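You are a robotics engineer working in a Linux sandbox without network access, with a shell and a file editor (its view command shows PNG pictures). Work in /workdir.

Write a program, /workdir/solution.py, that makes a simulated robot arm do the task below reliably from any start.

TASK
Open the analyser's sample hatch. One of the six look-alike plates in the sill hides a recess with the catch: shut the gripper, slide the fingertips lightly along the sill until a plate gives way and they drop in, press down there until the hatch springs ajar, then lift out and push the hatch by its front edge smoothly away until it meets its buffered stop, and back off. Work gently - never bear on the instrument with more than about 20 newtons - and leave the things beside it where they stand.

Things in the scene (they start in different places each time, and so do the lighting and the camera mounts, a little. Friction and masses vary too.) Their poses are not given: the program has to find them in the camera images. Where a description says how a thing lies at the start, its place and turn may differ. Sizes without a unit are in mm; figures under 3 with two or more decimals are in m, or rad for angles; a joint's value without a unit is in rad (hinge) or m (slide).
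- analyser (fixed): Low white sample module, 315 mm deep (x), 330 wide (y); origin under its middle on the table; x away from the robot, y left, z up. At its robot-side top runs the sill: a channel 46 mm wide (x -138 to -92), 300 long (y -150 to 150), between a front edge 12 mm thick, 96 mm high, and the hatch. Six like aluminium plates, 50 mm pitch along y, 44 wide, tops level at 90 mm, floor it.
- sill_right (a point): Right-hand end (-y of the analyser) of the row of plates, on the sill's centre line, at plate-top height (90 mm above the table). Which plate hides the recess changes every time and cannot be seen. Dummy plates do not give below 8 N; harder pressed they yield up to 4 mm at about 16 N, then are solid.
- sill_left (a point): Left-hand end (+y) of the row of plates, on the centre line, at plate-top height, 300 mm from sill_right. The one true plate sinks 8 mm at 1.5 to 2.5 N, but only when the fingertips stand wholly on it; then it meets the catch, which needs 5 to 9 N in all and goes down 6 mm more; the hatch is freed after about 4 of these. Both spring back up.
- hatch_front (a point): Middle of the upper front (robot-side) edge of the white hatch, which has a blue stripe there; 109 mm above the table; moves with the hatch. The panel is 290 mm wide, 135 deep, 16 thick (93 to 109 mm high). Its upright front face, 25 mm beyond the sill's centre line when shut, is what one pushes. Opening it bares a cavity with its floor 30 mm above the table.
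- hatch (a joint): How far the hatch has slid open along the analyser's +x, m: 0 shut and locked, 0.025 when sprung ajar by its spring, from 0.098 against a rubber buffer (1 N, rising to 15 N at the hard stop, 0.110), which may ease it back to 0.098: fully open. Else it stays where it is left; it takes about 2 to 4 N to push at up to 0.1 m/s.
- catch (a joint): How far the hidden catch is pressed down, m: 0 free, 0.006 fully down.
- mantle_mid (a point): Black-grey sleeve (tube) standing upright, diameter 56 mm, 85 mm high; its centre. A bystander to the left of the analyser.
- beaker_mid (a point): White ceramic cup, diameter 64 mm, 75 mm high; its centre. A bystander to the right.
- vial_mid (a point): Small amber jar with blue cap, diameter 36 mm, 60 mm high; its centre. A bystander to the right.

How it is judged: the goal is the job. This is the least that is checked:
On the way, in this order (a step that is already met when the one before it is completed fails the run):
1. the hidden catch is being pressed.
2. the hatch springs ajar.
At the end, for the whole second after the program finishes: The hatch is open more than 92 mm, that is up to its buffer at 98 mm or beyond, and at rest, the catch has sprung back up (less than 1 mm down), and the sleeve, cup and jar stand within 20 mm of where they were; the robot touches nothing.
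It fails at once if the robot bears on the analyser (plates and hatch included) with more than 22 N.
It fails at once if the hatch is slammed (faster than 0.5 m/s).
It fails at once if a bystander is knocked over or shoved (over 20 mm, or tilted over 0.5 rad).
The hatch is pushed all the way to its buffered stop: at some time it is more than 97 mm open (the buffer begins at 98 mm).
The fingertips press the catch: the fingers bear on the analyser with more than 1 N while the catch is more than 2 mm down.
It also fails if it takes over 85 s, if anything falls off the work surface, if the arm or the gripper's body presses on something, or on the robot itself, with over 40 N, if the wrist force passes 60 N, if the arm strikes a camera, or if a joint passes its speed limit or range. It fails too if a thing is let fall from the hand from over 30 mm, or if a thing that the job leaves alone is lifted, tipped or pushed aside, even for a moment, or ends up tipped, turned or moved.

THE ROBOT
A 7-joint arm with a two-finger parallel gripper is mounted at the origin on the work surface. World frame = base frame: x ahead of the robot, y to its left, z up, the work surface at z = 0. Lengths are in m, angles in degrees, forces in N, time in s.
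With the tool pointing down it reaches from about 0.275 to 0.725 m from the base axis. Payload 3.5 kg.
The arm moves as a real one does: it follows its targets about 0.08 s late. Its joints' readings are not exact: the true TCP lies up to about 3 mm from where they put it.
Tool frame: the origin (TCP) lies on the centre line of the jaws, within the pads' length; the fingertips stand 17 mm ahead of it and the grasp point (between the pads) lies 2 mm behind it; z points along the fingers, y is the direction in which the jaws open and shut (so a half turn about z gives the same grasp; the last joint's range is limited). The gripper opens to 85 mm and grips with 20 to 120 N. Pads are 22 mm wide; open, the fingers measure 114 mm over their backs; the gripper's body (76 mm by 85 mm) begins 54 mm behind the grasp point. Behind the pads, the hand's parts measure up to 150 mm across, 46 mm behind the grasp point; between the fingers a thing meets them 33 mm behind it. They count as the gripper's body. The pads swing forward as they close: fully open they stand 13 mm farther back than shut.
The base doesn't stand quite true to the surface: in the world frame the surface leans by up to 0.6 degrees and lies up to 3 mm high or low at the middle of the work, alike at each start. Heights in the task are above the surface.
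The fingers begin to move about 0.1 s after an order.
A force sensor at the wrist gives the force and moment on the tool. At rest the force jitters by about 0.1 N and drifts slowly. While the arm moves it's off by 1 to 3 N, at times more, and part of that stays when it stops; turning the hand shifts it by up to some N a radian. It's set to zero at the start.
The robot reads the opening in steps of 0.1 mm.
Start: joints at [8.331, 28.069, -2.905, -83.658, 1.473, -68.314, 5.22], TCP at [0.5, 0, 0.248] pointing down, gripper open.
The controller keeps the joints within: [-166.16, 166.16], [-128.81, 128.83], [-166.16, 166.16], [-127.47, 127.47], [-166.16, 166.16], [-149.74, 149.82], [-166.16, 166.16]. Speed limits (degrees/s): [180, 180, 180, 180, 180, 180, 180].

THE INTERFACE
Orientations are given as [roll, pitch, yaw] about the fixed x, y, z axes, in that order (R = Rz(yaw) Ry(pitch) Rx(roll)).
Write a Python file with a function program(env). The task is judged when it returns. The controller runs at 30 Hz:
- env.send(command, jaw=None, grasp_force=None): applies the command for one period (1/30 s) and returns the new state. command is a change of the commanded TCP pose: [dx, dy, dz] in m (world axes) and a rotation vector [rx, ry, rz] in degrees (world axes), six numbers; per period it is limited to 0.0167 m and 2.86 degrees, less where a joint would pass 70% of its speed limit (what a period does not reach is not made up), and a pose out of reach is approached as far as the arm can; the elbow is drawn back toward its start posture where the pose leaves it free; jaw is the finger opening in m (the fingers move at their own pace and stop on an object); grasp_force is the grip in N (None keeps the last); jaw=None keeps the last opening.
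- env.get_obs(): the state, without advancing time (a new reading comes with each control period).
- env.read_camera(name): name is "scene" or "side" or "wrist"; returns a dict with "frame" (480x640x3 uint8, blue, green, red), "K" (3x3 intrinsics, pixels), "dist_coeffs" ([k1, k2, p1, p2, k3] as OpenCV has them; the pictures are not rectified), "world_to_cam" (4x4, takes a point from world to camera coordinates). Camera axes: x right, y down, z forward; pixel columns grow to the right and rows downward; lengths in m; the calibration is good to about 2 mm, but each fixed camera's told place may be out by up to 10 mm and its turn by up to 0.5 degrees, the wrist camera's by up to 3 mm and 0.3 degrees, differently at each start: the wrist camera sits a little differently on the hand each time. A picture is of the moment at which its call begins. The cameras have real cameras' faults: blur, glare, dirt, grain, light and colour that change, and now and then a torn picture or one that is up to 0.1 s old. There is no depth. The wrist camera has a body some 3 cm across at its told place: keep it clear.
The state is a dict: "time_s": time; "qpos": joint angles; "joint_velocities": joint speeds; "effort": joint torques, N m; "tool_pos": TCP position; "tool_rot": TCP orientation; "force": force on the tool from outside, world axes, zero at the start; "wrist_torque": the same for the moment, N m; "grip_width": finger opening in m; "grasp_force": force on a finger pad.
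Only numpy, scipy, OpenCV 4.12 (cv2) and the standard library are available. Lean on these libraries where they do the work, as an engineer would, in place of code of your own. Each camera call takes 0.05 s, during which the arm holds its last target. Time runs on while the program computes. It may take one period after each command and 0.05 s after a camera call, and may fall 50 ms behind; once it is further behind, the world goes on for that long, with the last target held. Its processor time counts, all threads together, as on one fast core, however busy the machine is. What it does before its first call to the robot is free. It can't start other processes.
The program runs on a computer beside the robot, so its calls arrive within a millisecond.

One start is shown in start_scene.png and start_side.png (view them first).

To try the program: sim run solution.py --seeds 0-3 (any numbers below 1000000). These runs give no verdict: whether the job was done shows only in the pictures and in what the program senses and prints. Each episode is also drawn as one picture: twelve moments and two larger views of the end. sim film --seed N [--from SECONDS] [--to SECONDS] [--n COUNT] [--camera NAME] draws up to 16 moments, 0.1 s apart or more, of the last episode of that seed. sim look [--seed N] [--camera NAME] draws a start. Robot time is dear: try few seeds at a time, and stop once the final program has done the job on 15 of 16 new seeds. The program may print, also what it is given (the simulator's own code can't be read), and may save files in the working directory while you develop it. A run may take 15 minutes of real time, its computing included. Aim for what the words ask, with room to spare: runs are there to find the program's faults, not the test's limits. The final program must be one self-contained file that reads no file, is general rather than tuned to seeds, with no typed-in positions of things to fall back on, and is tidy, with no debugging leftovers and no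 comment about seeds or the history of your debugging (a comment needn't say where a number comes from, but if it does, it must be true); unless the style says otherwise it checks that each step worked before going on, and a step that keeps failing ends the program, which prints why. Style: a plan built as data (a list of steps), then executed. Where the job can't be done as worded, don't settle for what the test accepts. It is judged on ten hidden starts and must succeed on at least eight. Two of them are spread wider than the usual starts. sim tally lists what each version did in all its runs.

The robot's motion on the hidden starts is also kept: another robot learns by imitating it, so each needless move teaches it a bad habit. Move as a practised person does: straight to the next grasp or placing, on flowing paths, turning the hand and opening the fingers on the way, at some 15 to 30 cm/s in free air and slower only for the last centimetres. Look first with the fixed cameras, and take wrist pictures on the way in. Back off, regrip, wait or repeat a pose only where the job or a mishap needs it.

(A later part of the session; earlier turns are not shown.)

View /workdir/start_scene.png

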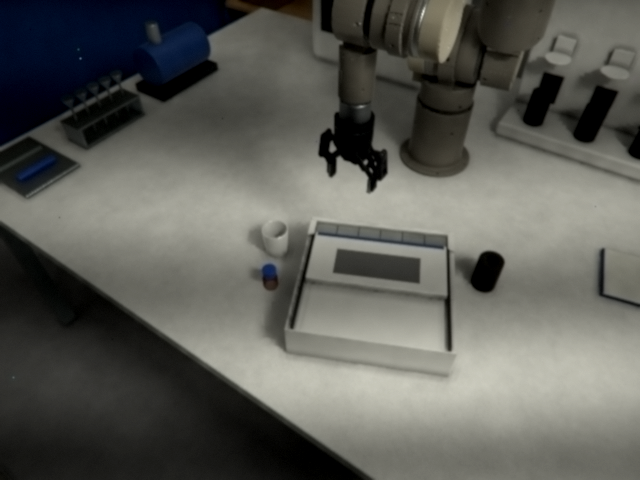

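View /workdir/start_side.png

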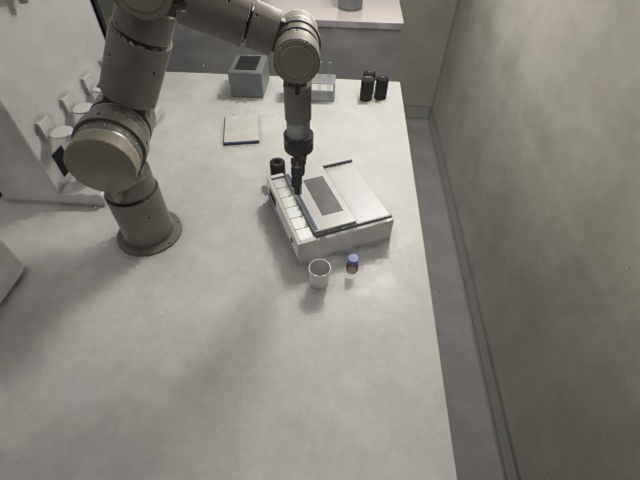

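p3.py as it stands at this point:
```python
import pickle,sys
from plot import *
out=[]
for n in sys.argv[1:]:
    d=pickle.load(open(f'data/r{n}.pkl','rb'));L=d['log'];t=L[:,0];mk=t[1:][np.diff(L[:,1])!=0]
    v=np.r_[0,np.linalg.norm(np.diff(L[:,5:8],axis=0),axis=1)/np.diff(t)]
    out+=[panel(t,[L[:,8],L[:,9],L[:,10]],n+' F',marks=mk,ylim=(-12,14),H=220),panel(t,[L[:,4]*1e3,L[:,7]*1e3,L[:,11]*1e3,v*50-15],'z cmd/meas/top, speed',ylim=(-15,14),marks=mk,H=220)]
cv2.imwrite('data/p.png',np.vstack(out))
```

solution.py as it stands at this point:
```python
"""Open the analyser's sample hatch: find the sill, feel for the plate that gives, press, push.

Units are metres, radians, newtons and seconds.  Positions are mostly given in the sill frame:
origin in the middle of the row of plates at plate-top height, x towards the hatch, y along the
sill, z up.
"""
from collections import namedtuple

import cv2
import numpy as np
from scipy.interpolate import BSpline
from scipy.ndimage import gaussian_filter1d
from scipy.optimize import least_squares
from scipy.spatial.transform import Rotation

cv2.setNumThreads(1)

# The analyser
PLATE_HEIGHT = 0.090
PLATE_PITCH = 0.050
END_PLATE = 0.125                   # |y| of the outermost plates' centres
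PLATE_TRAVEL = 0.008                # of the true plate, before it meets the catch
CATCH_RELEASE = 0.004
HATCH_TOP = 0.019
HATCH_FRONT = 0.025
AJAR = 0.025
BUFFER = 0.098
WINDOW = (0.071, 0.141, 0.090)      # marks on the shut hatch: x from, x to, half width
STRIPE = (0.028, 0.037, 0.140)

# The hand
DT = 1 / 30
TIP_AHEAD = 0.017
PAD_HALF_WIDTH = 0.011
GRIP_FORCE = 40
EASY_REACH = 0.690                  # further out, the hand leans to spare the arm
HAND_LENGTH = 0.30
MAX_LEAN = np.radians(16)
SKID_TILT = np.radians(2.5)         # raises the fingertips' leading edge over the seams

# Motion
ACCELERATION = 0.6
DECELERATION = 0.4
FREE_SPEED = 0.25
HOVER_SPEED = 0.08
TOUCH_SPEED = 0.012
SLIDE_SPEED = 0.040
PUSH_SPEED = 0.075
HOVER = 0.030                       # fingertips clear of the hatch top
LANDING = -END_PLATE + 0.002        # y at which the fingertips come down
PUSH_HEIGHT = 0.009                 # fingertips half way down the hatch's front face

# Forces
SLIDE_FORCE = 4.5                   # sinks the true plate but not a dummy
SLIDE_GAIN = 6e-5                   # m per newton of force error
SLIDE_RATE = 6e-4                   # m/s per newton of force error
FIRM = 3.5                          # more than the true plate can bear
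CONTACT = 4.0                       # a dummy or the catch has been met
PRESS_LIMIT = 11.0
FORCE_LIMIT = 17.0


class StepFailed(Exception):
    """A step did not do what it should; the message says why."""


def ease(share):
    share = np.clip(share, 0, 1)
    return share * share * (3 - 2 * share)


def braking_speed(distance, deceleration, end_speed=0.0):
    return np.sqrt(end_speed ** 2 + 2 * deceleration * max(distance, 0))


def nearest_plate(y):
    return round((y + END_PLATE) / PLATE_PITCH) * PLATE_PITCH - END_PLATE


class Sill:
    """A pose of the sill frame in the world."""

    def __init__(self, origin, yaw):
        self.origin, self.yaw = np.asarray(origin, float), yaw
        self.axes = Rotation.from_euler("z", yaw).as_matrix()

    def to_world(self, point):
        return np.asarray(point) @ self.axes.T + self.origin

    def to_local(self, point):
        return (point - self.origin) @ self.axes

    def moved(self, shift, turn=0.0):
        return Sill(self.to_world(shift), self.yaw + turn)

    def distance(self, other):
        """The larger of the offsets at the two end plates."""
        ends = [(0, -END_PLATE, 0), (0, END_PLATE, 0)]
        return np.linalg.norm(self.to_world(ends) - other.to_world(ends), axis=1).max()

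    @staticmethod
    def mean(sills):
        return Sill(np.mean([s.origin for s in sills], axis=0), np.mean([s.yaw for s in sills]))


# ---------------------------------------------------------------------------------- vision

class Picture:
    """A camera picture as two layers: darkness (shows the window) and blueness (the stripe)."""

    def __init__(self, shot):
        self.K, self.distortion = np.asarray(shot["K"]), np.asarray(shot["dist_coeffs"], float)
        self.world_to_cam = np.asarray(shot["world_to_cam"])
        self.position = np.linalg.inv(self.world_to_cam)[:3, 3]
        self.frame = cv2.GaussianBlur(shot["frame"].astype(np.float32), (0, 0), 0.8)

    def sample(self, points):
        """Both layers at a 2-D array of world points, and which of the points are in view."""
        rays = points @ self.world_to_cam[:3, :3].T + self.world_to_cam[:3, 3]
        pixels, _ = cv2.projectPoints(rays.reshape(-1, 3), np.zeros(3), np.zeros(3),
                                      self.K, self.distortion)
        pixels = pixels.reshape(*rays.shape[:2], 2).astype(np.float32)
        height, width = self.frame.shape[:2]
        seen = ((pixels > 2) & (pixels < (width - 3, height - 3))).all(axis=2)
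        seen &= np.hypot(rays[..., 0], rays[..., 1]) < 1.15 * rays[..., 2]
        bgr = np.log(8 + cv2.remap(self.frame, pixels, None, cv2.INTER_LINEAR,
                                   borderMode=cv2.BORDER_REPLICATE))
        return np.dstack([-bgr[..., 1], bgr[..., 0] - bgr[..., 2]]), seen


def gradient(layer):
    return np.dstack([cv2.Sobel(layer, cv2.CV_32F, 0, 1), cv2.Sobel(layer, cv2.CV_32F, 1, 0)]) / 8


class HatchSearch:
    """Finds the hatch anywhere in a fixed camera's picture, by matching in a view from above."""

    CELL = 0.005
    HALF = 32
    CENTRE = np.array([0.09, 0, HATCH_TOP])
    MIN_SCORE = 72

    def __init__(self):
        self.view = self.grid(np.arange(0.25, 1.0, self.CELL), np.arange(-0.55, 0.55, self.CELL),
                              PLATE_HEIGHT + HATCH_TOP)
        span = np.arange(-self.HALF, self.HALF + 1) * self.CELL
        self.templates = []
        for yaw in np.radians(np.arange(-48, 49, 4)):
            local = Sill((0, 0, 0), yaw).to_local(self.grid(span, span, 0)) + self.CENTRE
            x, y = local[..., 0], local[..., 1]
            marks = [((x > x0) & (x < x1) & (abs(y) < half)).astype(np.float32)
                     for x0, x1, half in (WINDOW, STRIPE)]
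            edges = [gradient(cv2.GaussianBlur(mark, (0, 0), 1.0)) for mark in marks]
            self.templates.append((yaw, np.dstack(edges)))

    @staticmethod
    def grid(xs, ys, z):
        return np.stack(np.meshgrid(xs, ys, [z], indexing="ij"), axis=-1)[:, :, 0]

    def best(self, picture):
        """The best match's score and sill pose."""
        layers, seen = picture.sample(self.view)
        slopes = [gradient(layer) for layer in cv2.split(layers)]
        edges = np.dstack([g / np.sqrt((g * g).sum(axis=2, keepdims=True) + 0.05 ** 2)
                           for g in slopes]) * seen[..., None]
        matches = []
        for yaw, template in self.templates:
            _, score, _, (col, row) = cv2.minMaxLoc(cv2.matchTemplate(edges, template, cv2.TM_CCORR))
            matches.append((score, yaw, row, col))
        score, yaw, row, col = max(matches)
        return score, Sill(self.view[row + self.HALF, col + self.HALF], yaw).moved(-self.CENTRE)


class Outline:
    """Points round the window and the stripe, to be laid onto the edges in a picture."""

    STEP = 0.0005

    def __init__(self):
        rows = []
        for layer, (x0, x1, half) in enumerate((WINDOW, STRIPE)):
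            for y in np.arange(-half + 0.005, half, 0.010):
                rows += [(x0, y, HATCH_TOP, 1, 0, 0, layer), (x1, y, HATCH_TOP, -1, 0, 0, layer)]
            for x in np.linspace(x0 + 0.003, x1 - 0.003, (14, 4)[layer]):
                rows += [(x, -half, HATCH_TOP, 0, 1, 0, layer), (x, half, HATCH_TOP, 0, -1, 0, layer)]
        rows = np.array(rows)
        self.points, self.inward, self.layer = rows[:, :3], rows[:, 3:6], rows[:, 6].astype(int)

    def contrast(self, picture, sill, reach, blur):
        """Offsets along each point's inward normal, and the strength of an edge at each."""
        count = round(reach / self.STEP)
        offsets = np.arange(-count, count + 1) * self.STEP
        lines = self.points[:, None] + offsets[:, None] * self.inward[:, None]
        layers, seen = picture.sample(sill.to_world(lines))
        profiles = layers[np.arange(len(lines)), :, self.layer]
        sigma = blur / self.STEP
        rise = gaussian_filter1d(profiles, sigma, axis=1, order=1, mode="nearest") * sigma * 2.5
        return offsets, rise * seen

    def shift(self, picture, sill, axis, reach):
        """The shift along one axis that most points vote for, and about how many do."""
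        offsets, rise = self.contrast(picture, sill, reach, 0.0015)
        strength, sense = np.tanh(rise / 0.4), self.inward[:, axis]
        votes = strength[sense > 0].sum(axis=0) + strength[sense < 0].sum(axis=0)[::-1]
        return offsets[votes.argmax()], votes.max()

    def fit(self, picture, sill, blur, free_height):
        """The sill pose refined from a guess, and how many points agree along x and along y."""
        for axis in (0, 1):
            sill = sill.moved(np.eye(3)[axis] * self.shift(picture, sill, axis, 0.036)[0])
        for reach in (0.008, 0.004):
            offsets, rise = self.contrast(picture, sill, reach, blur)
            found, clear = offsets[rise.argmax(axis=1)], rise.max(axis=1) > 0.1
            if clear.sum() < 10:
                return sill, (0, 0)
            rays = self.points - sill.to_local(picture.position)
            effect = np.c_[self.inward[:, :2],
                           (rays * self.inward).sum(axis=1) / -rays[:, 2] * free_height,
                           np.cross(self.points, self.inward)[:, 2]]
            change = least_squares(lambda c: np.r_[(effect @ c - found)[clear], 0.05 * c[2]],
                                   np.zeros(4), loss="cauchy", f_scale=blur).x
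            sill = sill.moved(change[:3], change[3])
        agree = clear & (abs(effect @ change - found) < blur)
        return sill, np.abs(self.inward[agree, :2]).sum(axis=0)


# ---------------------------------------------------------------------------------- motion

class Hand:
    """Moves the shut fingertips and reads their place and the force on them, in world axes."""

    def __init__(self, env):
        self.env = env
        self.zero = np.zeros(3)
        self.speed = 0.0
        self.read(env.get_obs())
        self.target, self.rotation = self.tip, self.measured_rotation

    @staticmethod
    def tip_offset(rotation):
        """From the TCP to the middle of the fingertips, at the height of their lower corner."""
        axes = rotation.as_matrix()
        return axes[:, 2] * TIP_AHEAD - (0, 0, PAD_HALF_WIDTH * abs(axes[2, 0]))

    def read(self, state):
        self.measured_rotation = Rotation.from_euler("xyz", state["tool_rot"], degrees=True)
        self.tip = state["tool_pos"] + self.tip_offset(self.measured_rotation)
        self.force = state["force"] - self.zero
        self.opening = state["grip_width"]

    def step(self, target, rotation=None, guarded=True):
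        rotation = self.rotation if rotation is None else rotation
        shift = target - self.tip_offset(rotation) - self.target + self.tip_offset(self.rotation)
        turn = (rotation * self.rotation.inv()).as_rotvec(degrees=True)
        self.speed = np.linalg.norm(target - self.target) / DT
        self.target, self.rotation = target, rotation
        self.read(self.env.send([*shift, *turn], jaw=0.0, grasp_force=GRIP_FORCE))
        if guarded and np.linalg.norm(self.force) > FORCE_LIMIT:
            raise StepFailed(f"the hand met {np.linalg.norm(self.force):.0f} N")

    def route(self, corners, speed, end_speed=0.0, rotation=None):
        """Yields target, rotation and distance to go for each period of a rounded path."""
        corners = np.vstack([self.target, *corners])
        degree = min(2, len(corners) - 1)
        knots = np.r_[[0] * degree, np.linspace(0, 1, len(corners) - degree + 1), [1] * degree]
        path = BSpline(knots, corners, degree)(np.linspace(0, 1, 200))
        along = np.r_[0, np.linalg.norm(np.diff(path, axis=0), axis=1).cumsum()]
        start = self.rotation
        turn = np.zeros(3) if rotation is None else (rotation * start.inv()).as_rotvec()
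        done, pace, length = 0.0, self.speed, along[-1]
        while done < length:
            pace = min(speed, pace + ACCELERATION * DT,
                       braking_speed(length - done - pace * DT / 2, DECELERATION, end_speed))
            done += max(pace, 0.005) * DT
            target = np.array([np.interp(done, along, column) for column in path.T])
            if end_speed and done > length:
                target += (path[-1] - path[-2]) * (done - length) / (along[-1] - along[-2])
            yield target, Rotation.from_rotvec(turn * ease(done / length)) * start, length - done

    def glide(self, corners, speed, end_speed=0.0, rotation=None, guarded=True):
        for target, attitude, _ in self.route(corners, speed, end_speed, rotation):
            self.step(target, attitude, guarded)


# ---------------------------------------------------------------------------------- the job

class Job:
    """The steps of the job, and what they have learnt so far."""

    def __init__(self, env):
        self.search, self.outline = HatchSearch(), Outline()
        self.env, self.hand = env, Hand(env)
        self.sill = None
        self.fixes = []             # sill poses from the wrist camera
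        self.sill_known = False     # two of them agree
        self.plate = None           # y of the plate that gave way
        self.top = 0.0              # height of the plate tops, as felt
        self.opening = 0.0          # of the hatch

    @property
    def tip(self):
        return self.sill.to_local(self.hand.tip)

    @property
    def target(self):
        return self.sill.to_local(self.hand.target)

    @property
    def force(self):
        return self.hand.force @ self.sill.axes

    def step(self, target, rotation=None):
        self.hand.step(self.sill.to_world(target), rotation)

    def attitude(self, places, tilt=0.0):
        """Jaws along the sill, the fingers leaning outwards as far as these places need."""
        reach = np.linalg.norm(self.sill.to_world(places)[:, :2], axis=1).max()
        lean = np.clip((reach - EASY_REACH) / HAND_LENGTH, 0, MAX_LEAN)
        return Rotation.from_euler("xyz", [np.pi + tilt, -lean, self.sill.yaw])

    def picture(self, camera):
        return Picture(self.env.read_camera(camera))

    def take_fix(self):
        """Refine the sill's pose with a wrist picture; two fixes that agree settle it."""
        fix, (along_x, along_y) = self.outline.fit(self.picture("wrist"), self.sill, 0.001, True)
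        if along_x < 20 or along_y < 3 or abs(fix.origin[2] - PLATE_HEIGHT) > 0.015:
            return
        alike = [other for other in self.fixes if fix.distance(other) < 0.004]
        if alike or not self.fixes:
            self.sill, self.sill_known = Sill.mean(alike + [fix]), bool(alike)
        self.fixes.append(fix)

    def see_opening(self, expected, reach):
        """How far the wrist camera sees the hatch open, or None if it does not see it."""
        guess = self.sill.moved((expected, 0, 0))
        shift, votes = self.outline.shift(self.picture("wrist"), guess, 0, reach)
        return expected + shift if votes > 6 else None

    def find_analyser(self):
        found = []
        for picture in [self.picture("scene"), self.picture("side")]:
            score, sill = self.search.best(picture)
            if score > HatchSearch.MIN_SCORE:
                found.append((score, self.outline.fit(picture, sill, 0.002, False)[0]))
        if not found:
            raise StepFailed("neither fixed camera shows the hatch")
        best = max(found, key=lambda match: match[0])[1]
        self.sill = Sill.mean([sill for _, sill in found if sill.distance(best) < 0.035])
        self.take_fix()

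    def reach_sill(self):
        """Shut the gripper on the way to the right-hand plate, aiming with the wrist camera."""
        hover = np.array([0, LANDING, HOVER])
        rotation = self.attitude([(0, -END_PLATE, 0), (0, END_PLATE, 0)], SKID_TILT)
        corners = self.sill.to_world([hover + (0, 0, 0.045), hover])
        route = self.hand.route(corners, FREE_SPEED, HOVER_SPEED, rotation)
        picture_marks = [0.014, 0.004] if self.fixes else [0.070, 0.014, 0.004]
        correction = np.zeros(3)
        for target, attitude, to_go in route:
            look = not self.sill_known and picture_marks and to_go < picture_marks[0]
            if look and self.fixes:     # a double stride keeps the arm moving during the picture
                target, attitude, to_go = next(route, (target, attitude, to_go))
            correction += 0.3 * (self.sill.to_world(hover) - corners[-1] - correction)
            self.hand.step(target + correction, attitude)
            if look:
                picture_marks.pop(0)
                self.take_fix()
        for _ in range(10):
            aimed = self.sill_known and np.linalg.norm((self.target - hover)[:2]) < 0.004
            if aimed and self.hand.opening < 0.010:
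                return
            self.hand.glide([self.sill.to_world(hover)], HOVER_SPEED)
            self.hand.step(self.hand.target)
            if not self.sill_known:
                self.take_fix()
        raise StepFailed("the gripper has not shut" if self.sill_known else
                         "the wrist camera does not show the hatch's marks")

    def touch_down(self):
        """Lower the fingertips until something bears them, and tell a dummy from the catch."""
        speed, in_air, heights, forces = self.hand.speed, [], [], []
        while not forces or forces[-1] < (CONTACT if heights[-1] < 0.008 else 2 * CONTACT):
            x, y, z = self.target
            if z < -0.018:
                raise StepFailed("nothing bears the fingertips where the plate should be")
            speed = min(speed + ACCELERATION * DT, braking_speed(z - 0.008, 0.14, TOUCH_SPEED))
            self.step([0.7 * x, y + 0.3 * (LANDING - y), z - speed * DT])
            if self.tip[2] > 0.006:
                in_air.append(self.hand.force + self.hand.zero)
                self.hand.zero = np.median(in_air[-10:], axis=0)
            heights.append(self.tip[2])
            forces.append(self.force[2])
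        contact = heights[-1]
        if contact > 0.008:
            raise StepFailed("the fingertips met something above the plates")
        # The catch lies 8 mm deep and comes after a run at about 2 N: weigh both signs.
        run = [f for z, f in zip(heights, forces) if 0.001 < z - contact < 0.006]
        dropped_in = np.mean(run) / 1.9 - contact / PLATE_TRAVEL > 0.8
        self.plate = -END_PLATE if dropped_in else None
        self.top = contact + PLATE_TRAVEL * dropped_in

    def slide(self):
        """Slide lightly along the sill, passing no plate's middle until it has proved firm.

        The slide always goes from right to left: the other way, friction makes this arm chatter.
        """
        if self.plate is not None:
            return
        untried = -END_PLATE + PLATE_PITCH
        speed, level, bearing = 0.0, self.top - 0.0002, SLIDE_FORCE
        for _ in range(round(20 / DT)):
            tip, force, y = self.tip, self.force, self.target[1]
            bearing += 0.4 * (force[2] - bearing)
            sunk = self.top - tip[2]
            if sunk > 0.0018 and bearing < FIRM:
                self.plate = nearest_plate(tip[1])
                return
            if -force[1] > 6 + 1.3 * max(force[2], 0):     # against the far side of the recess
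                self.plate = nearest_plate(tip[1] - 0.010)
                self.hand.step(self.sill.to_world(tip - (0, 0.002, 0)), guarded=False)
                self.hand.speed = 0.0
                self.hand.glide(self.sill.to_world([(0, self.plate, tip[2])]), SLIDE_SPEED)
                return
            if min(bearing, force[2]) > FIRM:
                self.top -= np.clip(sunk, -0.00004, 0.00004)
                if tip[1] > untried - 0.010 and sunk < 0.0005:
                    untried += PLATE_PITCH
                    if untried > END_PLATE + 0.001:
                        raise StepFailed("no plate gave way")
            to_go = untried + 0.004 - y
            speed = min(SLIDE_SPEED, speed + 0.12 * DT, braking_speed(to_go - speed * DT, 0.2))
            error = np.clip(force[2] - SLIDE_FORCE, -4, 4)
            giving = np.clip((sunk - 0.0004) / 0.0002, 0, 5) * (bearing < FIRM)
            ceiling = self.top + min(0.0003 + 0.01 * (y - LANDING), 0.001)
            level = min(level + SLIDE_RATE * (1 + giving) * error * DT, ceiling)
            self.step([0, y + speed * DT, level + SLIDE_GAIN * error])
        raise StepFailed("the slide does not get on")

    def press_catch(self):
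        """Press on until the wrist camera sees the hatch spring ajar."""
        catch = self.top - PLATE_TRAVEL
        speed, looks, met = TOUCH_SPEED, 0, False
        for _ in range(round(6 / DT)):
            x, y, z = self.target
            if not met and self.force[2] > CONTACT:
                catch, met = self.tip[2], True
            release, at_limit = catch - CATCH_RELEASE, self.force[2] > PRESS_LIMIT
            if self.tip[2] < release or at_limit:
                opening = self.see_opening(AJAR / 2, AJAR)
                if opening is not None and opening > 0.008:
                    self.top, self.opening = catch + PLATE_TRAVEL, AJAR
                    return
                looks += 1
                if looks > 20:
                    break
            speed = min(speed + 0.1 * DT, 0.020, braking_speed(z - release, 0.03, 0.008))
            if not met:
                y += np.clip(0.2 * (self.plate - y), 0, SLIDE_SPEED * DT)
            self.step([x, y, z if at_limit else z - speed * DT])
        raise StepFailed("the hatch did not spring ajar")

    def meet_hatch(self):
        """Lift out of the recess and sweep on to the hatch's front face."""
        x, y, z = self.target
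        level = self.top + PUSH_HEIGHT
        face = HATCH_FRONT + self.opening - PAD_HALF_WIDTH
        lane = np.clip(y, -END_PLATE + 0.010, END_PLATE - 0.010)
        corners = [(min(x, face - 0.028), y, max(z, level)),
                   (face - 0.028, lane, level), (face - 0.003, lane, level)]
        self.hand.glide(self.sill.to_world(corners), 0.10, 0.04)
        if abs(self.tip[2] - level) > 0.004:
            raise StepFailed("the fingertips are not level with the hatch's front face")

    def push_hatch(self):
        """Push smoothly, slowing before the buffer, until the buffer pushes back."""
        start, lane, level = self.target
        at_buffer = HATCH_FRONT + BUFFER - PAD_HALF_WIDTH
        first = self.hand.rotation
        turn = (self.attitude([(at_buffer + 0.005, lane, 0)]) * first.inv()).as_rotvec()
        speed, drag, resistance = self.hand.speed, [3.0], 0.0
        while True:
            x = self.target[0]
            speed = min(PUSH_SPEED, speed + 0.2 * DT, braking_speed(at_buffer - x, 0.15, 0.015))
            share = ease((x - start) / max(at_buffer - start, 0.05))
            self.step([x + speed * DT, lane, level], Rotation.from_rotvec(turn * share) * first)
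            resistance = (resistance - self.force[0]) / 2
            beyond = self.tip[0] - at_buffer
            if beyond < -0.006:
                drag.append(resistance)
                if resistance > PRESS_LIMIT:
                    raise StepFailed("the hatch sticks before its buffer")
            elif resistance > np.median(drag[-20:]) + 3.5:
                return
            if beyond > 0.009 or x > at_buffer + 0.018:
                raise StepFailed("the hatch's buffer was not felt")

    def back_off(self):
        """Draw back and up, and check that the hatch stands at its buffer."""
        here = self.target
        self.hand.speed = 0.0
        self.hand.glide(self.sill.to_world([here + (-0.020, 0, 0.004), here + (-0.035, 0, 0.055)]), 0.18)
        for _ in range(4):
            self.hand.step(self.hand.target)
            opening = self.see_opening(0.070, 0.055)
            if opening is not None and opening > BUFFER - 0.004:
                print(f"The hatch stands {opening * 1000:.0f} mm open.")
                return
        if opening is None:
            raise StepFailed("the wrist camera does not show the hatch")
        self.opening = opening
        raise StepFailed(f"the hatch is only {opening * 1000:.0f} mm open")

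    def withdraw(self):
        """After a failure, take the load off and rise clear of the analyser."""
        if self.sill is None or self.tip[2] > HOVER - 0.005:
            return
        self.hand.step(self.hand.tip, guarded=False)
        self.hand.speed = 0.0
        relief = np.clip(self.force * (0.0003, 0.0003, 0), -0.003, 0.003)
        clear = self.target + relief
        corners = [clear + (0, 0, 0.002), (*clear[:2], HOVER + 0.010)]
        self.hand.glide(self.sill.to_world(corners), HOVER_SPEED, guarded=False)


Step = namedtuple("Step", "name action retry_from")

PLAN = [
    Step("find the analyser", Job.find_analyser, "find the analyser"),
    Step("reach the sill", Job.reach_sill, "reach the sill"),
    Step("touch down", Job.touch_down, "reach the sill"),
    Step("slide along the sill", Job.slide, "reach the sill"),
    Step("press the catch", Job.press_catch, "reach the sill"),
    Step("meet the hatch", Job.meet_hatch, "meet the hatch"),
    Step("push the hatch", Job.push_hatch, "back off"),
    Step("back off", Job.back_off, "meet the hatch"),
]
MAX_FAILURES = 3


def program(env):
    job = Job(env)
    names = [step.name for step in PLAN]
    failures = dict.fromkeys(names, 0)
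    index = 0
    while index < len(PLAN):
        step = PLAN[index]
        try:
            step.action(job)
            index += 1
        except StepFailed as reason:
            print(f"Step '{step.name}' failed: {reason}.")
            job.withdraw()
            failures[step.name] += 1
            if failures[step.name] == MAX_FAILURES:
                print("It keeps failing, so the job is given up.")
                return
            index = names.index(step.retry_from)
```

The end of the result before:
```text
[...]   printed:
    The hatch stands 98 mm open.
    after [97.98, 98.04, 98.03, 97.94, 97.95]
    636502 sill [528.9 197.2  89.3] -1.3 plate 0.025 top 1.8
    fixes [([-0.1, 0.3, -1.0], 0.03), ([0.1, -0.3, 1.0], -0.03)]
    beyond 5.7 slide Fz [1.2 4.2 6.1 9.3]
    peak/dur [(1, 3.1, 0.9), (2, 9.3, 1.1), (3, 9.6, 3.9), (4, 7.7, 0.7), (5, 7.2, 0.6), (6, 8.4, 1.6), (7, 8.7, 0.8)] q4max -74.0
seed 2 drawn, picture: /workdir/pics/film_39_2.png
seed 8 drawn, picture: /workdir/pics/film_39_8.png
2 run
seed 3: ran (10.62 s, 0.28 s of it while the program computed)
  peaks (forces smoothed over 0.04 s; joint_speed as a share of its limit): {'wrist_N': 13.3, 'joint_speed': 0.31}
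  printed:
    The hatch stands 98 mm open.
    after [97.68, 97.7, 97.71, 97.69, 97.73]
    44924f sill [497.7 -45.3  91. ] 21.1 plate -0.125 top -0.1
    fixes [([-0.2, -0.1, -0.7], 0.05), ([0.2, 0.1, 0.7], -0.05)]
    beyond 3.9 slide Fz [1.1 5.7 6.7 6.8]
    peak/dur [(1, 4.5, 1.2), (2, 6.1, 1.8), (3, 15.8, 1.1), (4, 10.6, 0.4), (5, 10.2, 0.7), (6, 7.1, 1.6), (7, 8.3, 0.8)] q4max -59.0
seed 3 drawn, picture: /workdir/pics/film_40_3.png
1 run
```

```bash
cd /workdir; python3 p3.py cb83fc 636502 44924f
```

View /workdir/data/p.png

View /workdir/pics/film_39_8.png

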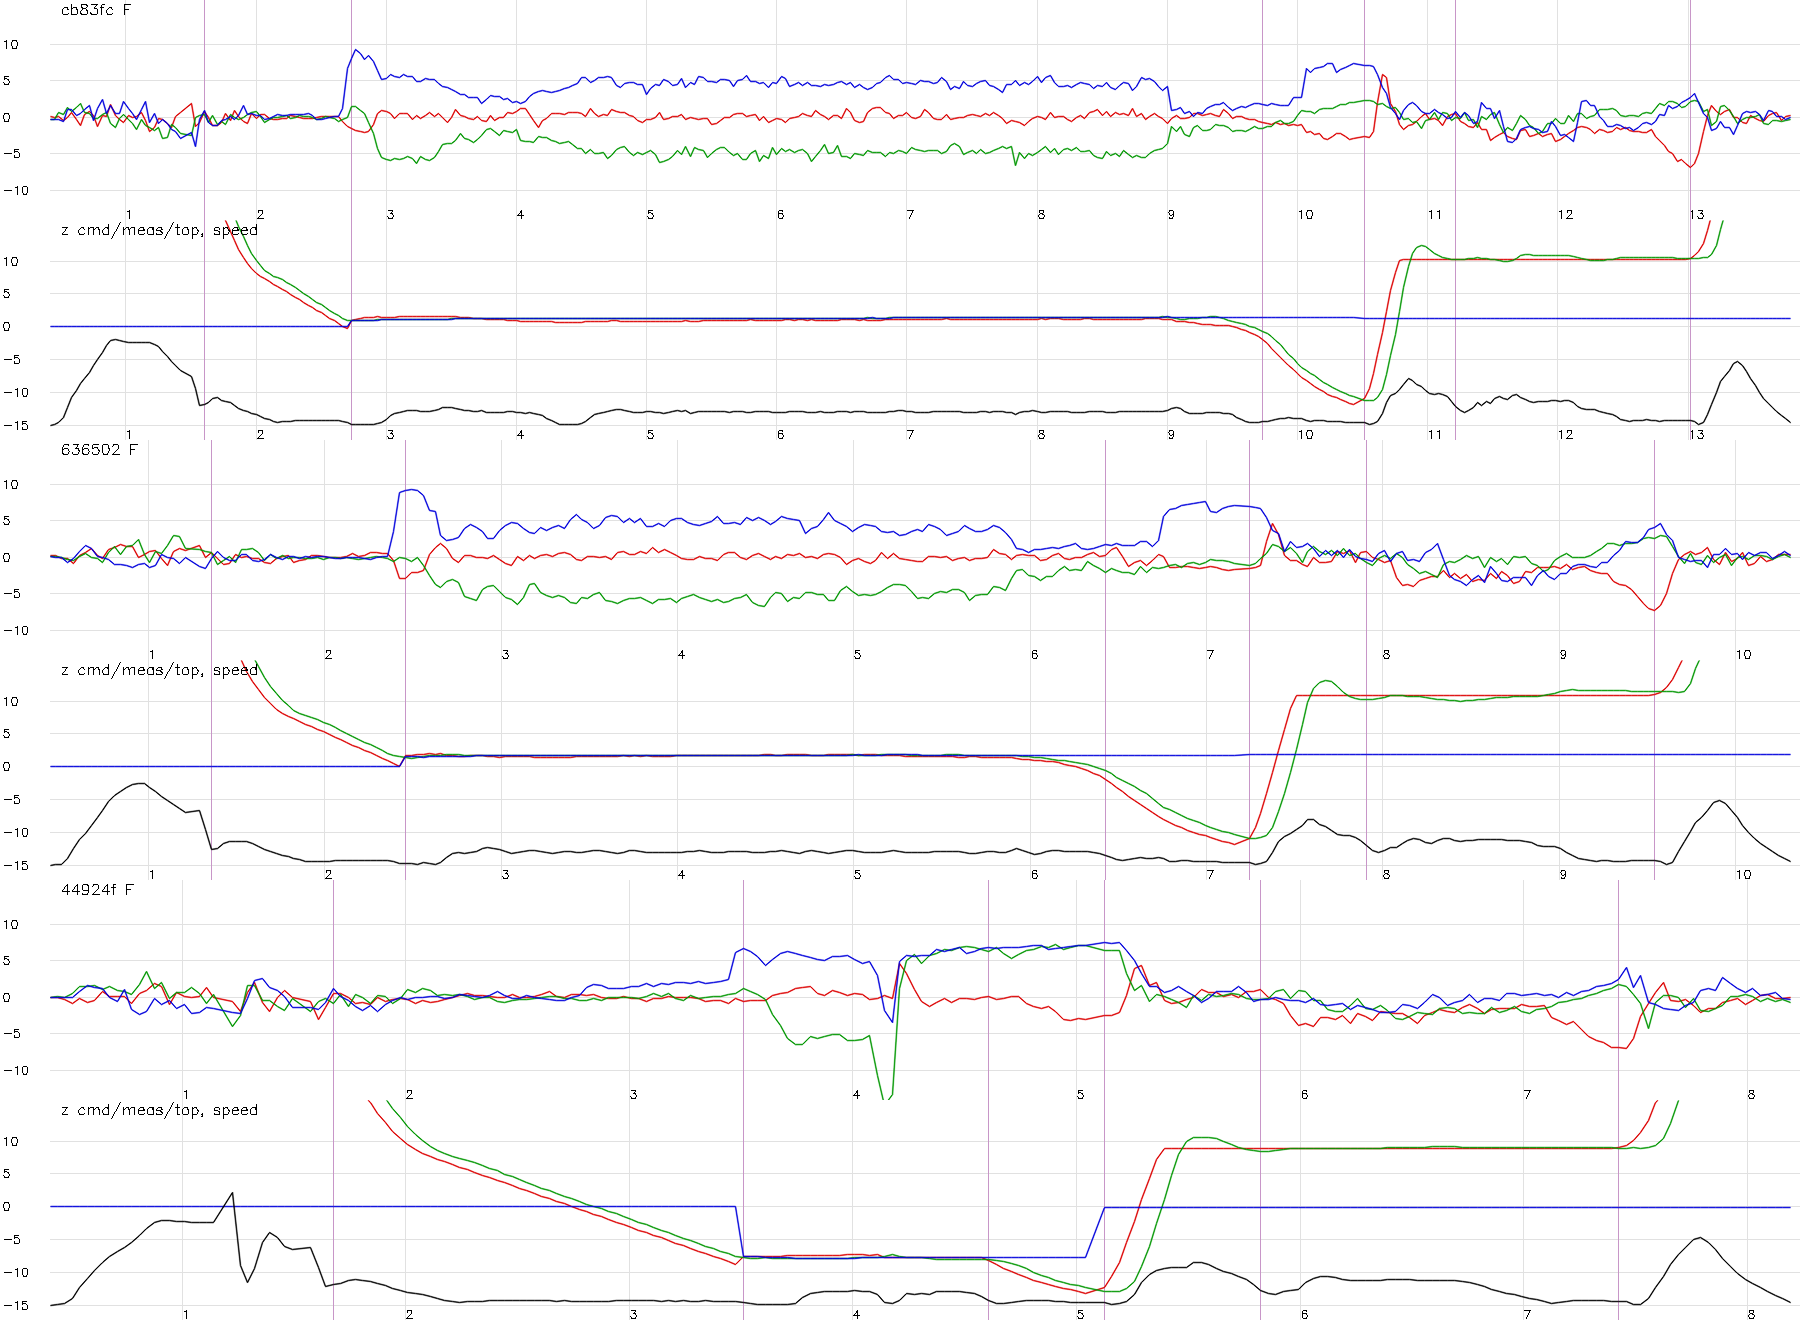

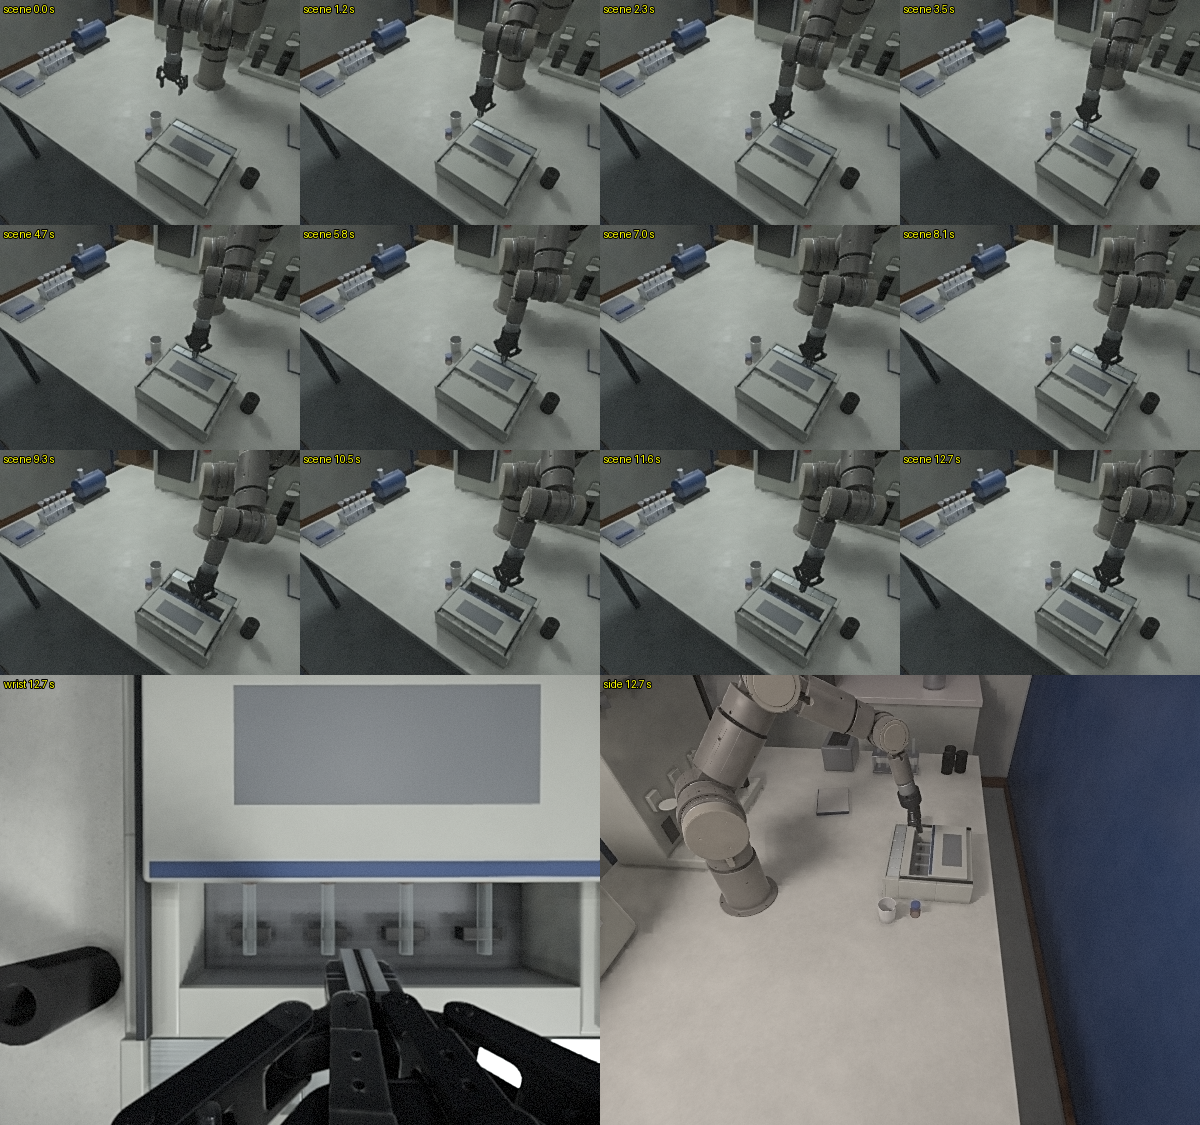

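```bash
cd /workdir; python3 - <<'E'
s=open('solution.py').read()
def rep(a,b):
    global s
    assert s.count(a)==1,a
    s=s.replace(a,b)
rep("            correction += 0.3 * (self.sill.to_world(hover) - corners[-1] - correction)\n",
"""            wanted = self.sill.to_world(hover) - corners[-1]
            correction += np.clip(0.3 * (wanted - correction), -0.003, 0.003)
""")
rep("""            giving = np.clip((sunk - 0.0004) / 0.0002, 0, 5) * (bearing < FIRM)
""","""            # Unsupported fingertips sink faster, the more so the further the plate has given.
            haste = 1 if bearing > FIRM else np.clip(sunk / 0.0002, 1.7, 6)
""")
rep("SLIDE_RATE * (1 + giving) * error","SLIDE_RATE * haste * error")
rep("""                    self.top, self.opening = catch + PLATE_TRAVEL, AJAR
                    return
                looks += 1
                if looks > 20:
                    break
""","""                    self.top, self.opening = self.tip[2] + PLATE_TRAVEL + CATCH_RELEASE, AJAR
                    return
            periods_at_limit += at_limit
            if periods_at_limit > 8:
                break
""")
rep("speed, looks, met =","speed, periods_at_limit, met =")
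rep("PUSH_HEIGHT = 0.009 ","PUSH_HEIGHT = 0.010 ")
rep("beyond > 0.009 or x > at_buffer + 0.018","beyond > 0.011 or x > at_buffer + 0.018")
rep("""        self.hand.glide(self.sill.to_world([here + (-0.020, 0, 0.004), here + (-0.035, 0, 0.055)]), 0.18)
""","""        corners = [here + (-0.020, 0, 0.004), here + (-0.035, 0, 0.055)]
        self.hand.glide(self.sill.to_world(corners), FREE_SPEED)
""")
rep("# ---------------------------------------------------------------------------------- vision\n\n","# Vision\n\n")
rep("# ---------------------------------------------------------------------------------- motion\n\n","# Motion\n\n")
rep("# ---------------------------------------------------------------------------------- the job\n\n","# The job\n\n")
rep("# Motion\nACC","# Speeds and waypoints\nACC")
open('solution.py','w').write(s)
E
sed -n '205,520p' solution.py; awk 'length>102' solution.py
```

```text
        return offsets[votes.argmax()], votes.max()

    def fit(self, picture, sill, blur, free_height):
        """The sill pose refined from a guess, and how many points agree along x and along y."""
        for axis in (0, 1):
            sill = sill.moved(np.eye(3)[axis] * self.shift(picture, sill, axis, 0.036)[0])
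        for reach in (0.008, 0.004):
            offsets, rise = self.contrast(picture, sill, reach, blur)
            found, clear = offsets[rise.argmax(axis=1)], rise.max(axis=1) > 0.1
            if clear.sum() < 10:
                return sill, (0, 0)
            rays = self.points - sill.to_local(picture.position)
            effect = np.c_[self.inward[:, :2],
                           (rays * self.inward).sum(axis=1) / -rays[:, 2] * free_height,
                           np.cross(self.points, self.inward)[:, 2]]
            change = least_squares(lambda c: np.r_[(effect @ c - found)[clear], 0.05 * c[2]],
                                   np.zeros(4), loss="cauchy", f_scale=blur).x
            sill = sill.moved(change[:3], change[3])
        agree = clear & (abs(effect @ change - found) < blur)
        return sill, np.abs(self.inward[agree, :2]).sum(axis=0)


# Motion

class Hand:
    """Moves the shut fingertips and reads their place and the force on them, in world axes."""

    def __init__(self, env):
        self.env = env
        self.zero = np.zeros(3)
        self.speed = 0.0
        self.read(env.get_obs())
        self.target, self.rotation = self.tip, self.measured_rotation

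    @staticmethod
    def tip_offset(rotation):
        """From the TCP to the middle of the fingertips, at the height of their lower corner."""
        axes = rotation.as_matrix()
        return axes[:, 2] * TIP_AHEAD - (0, 0, PAD_HALF_WIDTH * abs(axes[2, 0]))

    def read(self, state):
        self.measured_rotation = Rotation.from_euler("xyz", state["tool_rot"], degrees=True)
        self.tip = state["tool_pos"] + self.tip_offset(self.measured_rotation)
        self.force = state["force"] - self.zero
        self.opening = state["grip_width"]

    def step(self, target, rotation=None, guarded=True):
        rotation = self.rotation if rotation is None else rotation
        shift = target - self.tip_offset(rotation) - self.target + self.tip_offset(self.rotation)
        turn = (rotation * self.rotation.inv()).as_rotvec(degrees=True)
        self.speed = np.linalg.norm(target - self.target) / DT
        self.target, self.rotation = target, rotation
        self.read(self.env.send([*shift, *turn], jaw=0.0, grasp_force=GRIP_FORCE))
        if guarded and np.linalg.norm(self.force) > FORCE_LIMIT:
            raise StepFailed(f"the hand met {np.linalg.norm(self.force):.0f} N")

    def route(self, corners, speed, end_speed=0.0, rotation=None):
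        """Yields target, rotation and distance to go for each period of a rounded path."""
        corners = np.vstack([self.target, *corners])
        degree = min(2, len(corners) - 1)
        knots = np.r_[[0] * degree, np.linspace(0, 1, len(corners) - degree + 1), [1] * degree]
        path = BSpline(knots, corners, degree)(np.linspace(0, 1, 200))
        along = np.r_[0, np.linalg.norm(np.diff(path, axis=0), axis=1).cumsum()]
        start = self.rotation
        turn = np.zeros(3) if rotation is None else (rotation * start.inv()).as_rotvec()
        done, pace, length = 0.0, self.speed, along[-1]
        while done < length:
            pace = min(speed, pace + ACCELERATION * DT,
                       braking_speed(length - done - pace * DT / 2, DECELERATION, end_speed))
            done += max(pace, 0.005) * DT
            target = np.array([np.interp(done, along, column) for column in path.T])
            if end_speed and done > length:
                target += (path[-1] - path[-2]) * (done - length) / (along[-1] - along[-2])
            yield target, Rotation.from_rotvec(turn * ease(done / length)) * start, length - done

    def glide(self, corners, speed, end_speed=0.0, rotation=None, guarded=True):
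        for target, attitude, _ in self.route(corners, speed, end_speed, rotation):
            self.step(target, attitude, guarded)


# The job

class Job:
    """The steps of the job, and what they have learnt so far."""

    def __init__(self, env):
        self.search, self.outline = HatchSearch(), Outline()
        self.env, self.hand = env, Hand(env)
        self.sill = None
        self.fixes = []             # sill poses from the wrist camera
        self.sill_known = False     # two of them agree
        self.plate = None           # y of the plate that gave way
        self.top = 0.0              # height of the plate tops, as felt
        self.opening = 0.0          # of the hatch

    @property
    def tip(self):
        return self.sill.to_local(self.hand.tip)

    @property
    def target(self):
        return self.sill.to_local(self.hand.target)

    @property
    def force(self):
        return self.hand.force @ self.sill.axes

    def step(self, target, rotation=None):
        self.hand.step(self.sill.to_world(target), rotation)

    def attitude(self, places, tilt=0.0):
        """Jaws along the sill, the fingers leaning outwards as far as these places need."""
        reach = np.linalg.norm(self.sill.to_world(places)[:, :2], axis=1).max()
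        lean = np.clip((reach - EASY_REACH) / HAND_LENGTH, 0, MAX_LEAN)
        return Rotation.from_euler("xyz", [np.pi + tilt, -lean, self.sill.yaw])

    def picture(self, camera):
        return Picture(self.env.read_camera(camera))

    def take_fix(self):
        """Refine the sill's pose with a wrist picture; two fixes that agree settle it."""
        fix, (along_x, along_y) = self.outline.fit(self.picture("wrist"), self.sill, 0.001, True)
        if along_x < 20 or along_y < 3 or abs(fix.origin[2] - PLATE_HEIGHT) > 0.015:
            return
        alike = [other for other in self.fixes if fix.distance(other) < 0.004]
        if alike or not self.fixes:
            self.sill, self.sill_known = Sill.mean(alike + [fix]), bool(alike)
        self.fixes.append(fix)

    def see_opening(self, expected, reach):
        """How far the wrist camera sees the hatch open, or None if it does not see it."""
        guess = self.sill.moved((expected, 0, 0))
        shift, votes = self.outline.shift(self.picture("wrist"), guess, 0, reach)
        return expected + shift if votes > 6 else None

    def find_analyser(self):
        found = []
        for picture in [self.picture("scene"), self.picture("side")]:
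            score, sill = self.search.best(picture)
            if score > HatchSearch.MIN_SCORE:
                found.append((score, self.outline.fit(picture, sill, 0.002, False)[0]))
        if not found:
            raise StepFailed("neither fixed camera shows the hatch")
        best = max(found, key=lambda match: match[0])[1]
        self.sill = Sill.mean([sill for _, sill in found if sill.distance(best) < 0.035])
        self.take_fix()

    def reach_sill(self):
        """Shut the gripper on the way to the right-hand plate, aiming with the wrist camera."""
        hover = np.array([0, LANDING, HOVER])
        rotation = self.attitude([(0, -END_PLATE, 0), (0, END_PLATE, 0)], SKID_TILT)
        corners = self.sill.to_world([hover + (0, 0, 0.045), hover])
        route = self.hand.route(corners, FREE_SPEED, HOVER_SPEED, rotation)
        picture_marks = [0.014, 0.004] if self.fixes else [0.070, 0.014, 0.004]
        correction = np.zeros(3)
        for target, attitude, to_go in route:
            look = not self.sill_known and picture_marks and to_go < picture_marks[0]
            if look and self.fixes:     # a double stride keeps the arm moving during the picture
                target, attitude, to_go = next(route, (target, attitude, to_go))
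            wanted = self.sill.to_world(hover) - corners[-1]
            correction += np.clip(0.3 * (wanted - correction), -0.003, 0.003)
            self.hand.step(target + correction, attitude)
            if look:
                picture_marks.pop(0)
                self.take_fix()
        for _ in range(10):
            aimed = self.sill_known and np.linalg.norm((self.target - hover)[:2]) < 0.004
            if aimed and self.hand.opening < 0.010:
                return
            self.hand.glide([self.sill.to_world(hover)], HOVER_SPEED)
            self.hand.step(self.hand.target)
            if not self.sill_known:
                self.take_fix()
        raise StepFailed("the gripper has not shut" if self.sill_known else
                         "the wrist camera does not show the hatch's marks")

    def touch_down(self):
        """Lower the fingertips until something bears them, and tell a dummy from the catch."""
        speed, in_air, heights, forces = self.hand.speed, [], [], []
        while not forces or forces[-1] < (CONTACT if heights[-1] < 0.008 else 2 * CONTACT):
            x, y, z = self.target
            if z < -0.018:
                raise StepFailed("nothing bears the fingertips where the plate should be")
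            speed = min(speed + ACCELERATION * DT, braking_speed(z - 0.008, 0.14, TOUCH_SPEED))
            self.step([0.7 * x, y + 0.3 * (LANDING - y), z - speed * DT])
            if self.tip[2] > 0.006:
                in_air.append(self.hand.force + self.hand.zero)
                self.hand.zero = np.median(in_air[-10:], axis=0)
            heights.append(self.tip[2])
            forces.append(self.force[2])
        contact = heights[-1]
        if contact > 0.008:
            raise StepFailed("the fingertips met something above the plates")
        # The catch lies 8 mm deep and comes after a run at about 2 N: weigh both signs.
        run = [f for z, f in zip(heights, forces) if 0.001 < z - contact < 0.006]
        dropped_in = np.mean(run) / 1.9 - contact / PLATE_TRAVEL > 0.8
        self.plate = -END_PLATE if dropped_in else None
        self.top = contact + PLATE_TRAVEL * dropped_in

    def slide(self):
        """Slide lightly along the sill, passing no plate's middle until it has proved firm.

        The slide always goes from right to left: the other way, friction makes this arm chatter.
        """
        if self.plate is not None:
            return
        untried = -END_PLATE + PLATE_PITCH
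        speed, level, bearing = 0.0, self.top - 0.0002, SLIDE_FORCE
        for _ in range(round(20 / DT)):
            tip, force, y = self.tip, self.force, self.target[1]
            bearing += 0.4 * (force[2] - bearing)
            sunk = self.top - tip[2]
            if sunk > 0.0018 and bearing < FIRM:
                self.plate = nearest_plate(tip[1])
                return
            if -force[1] > 6 + 1.3 * max(force[2], 0):     # against the far side of the recess
                self.plate = nearest_plate(tip[1] - 0.010)
                self.hand.step(self.sill.to_world(tip - (0, 0.002, 0)), guarded=False)
                self.hand.speed = 0.0
                self.hand.glide(self.sill.to_world([(0, self.plate, tip[2])]), SLIDE_SPEED)
                return
            if min(bearing, force[2]) > FIRM:
                self.top -= np.clip(sunk, -0.00004, 0.00004)
                if tip[1] > untried - 0.010 and sunk < 0.0005:
                    untried += PLATE_PITCH
                    if untried > END_PLATE + 0.001:
                        raise StepFailed("no plate gave way")
            to_go = untried + 0.004 - y
            speed = min(SLIDE_SPEED, speed + 0.12 * DT, braking_speed(to_go - speed * DT, 0.2))
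            error = np.clip(force[2] - SLIDE_FORCE, -4, 4)
            # Unsupported fingertips sink faster, the more so the further the plate has given.
            haste = 1 if bearing > FIRM else np.clip(sunk / 0.0002, 1.7, 6)
            ceiling = self.top + min(0.0003 + 0.01 * (y - LANDING), 0.001)
            level = min(level + SLIDE_RATE * haste * error * DT, ceiling)
            self.step([0, y + speed * DT, level + SLIDE_GAIN * error])
        raise StepFailed("the slide does not get on")

    def press_catch(self):
        """Press on until the wrist camera sees the hatch spring ajar."""
        catch = self.top - PLATE_TRAVEL
        speed, periods_at_limit, met = TOUCH_SPEED, 0, False
        for _ in range(round(6 / DT)):
            x, y, z = self.target
            if not met and self.force[2] > CONTACT:
                catch, met = self.tip[2], True
            release, at_limit = catch - CATCH_RELEASE, self.force[2] > PRESS_LIMIT
            if self.tip[2] < release or at_limit:
                opening = self.see_opening(AJAR / 2, AJAR)
                if opening is not None and opening > 0.008:
                    self.top, self.opening = self.tip[2] + PLATE_TRAVEL + CATCH_RELEASE, AJAR
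                    return
            periods_at_limit += at_limit
            if periods_at_limit > 8:
                break
            speed = min(speed + 0.1 * DT, 0.020, braking_speed(z - release, 0.03, 0.008))
            if not met:
                y += np.clip(0.2 * (self.plate - y), 0, SLIDE_SPEED * DT)
            self.step([x, y, z if at_limit else z - speed * DT])
        raise StepFailed("the hatch did not spring ajar")

    def meet_hatch(self):
        """Lift out of the recess and sweep on to the hatch's front face."""
        x, y, z = self.target
        level = self.top + PUSH_HEIGHT
        face = HATCH_FRONT + self.opening - PAD_HALF_WIDTH
        lane = np.clip(y, -END_PLATE + 0.010, END_PLATE - 0.010)
        corners = [(min(x, face - 0.028), y, max(z, level)),
                   (face - 0.028, lane, level), (face - 0.003, lane, level)]
        self.hand.glide(self.sill.to_world(corners), 0.10, 0.04)
        if abs(self.tip[2] - level) > 0.004:
            raise StepFailed("the fingertips are not level with the hatch's front face")

    def push_hatch(self):
        """Push smoothly, slowing before the buffer, until the buffer pushes back."""
        start, lane, level = self.target
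        at_buffer = HATCH_FRONT + BUFFER - PAD_HALF_WIDTH
        first = self.hand.rotation
        turn = (self.attitude([(at_buffer + 0.005, lane, 0)]) * first.inv()).as_rotvec()
        speed, drag, resistance = self.hand.speed, [3.0], 0.0
        while True:
            x = self.target[0]
            speed = min(PUSH_SPEED, speed + 0.2 * DT, braking_speed(at_buffer - x, 0.15, 0.015))
            share = ease((x - start) / max(at_buffer - start, 0.05))
            self.step([x + speed * DT, lane, level], Rotation.from_rotvec(turn * share) * first)
            resistance = (resistance - self.force[0]) / 2
            beyond = self.tip[0] - at_buffer
            if beyond < -0.006:
                drag.append(resistance)
                if resistance > PRESS_LIMIT:
                    raise StepFailed("the hatch sticks before its buffer")
            elif resistance > np.median(drag[-20:]) + 3.5:
                return
            if beyond > 0.011 or x > at_buffer + 0.018:
                raise StepFailed("the hatch's buffer was not felt")

    def back_off(self):
        """Draw back and up, and check that the hatch stands at its buffer."""
        here = self.target
        self.hand.speed = 0.0
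        corners = [here + (-0.020, 0, 0.004), here + (-0.035, 0, 0.055)]
        self.hand.glide(self.sill.to_world(corners), FREE_SPEED)
        for _ in range(4):
            self.hand.step(self.hand.target)
            opening = self.see_opening(0.070, 0.055)
            if opening is not None and opening > BUFFER - 0.004:
                print(f"The hatch stands {opening * 1000:.0f} mm open.")
                return
        if opening is None:
            raise StepFailed("the wrist camera does not show the hatch")
        self.opening = opening
        raise StepFailed(f"the hatch is only {opening * 1000:.0f} mm open")

    def withdraw(self):
        """After a failure, take the load off and rise clear of the analyser."""
        if self.sill is None or self.tip[2] > HOVER - 0.005:
            return
```

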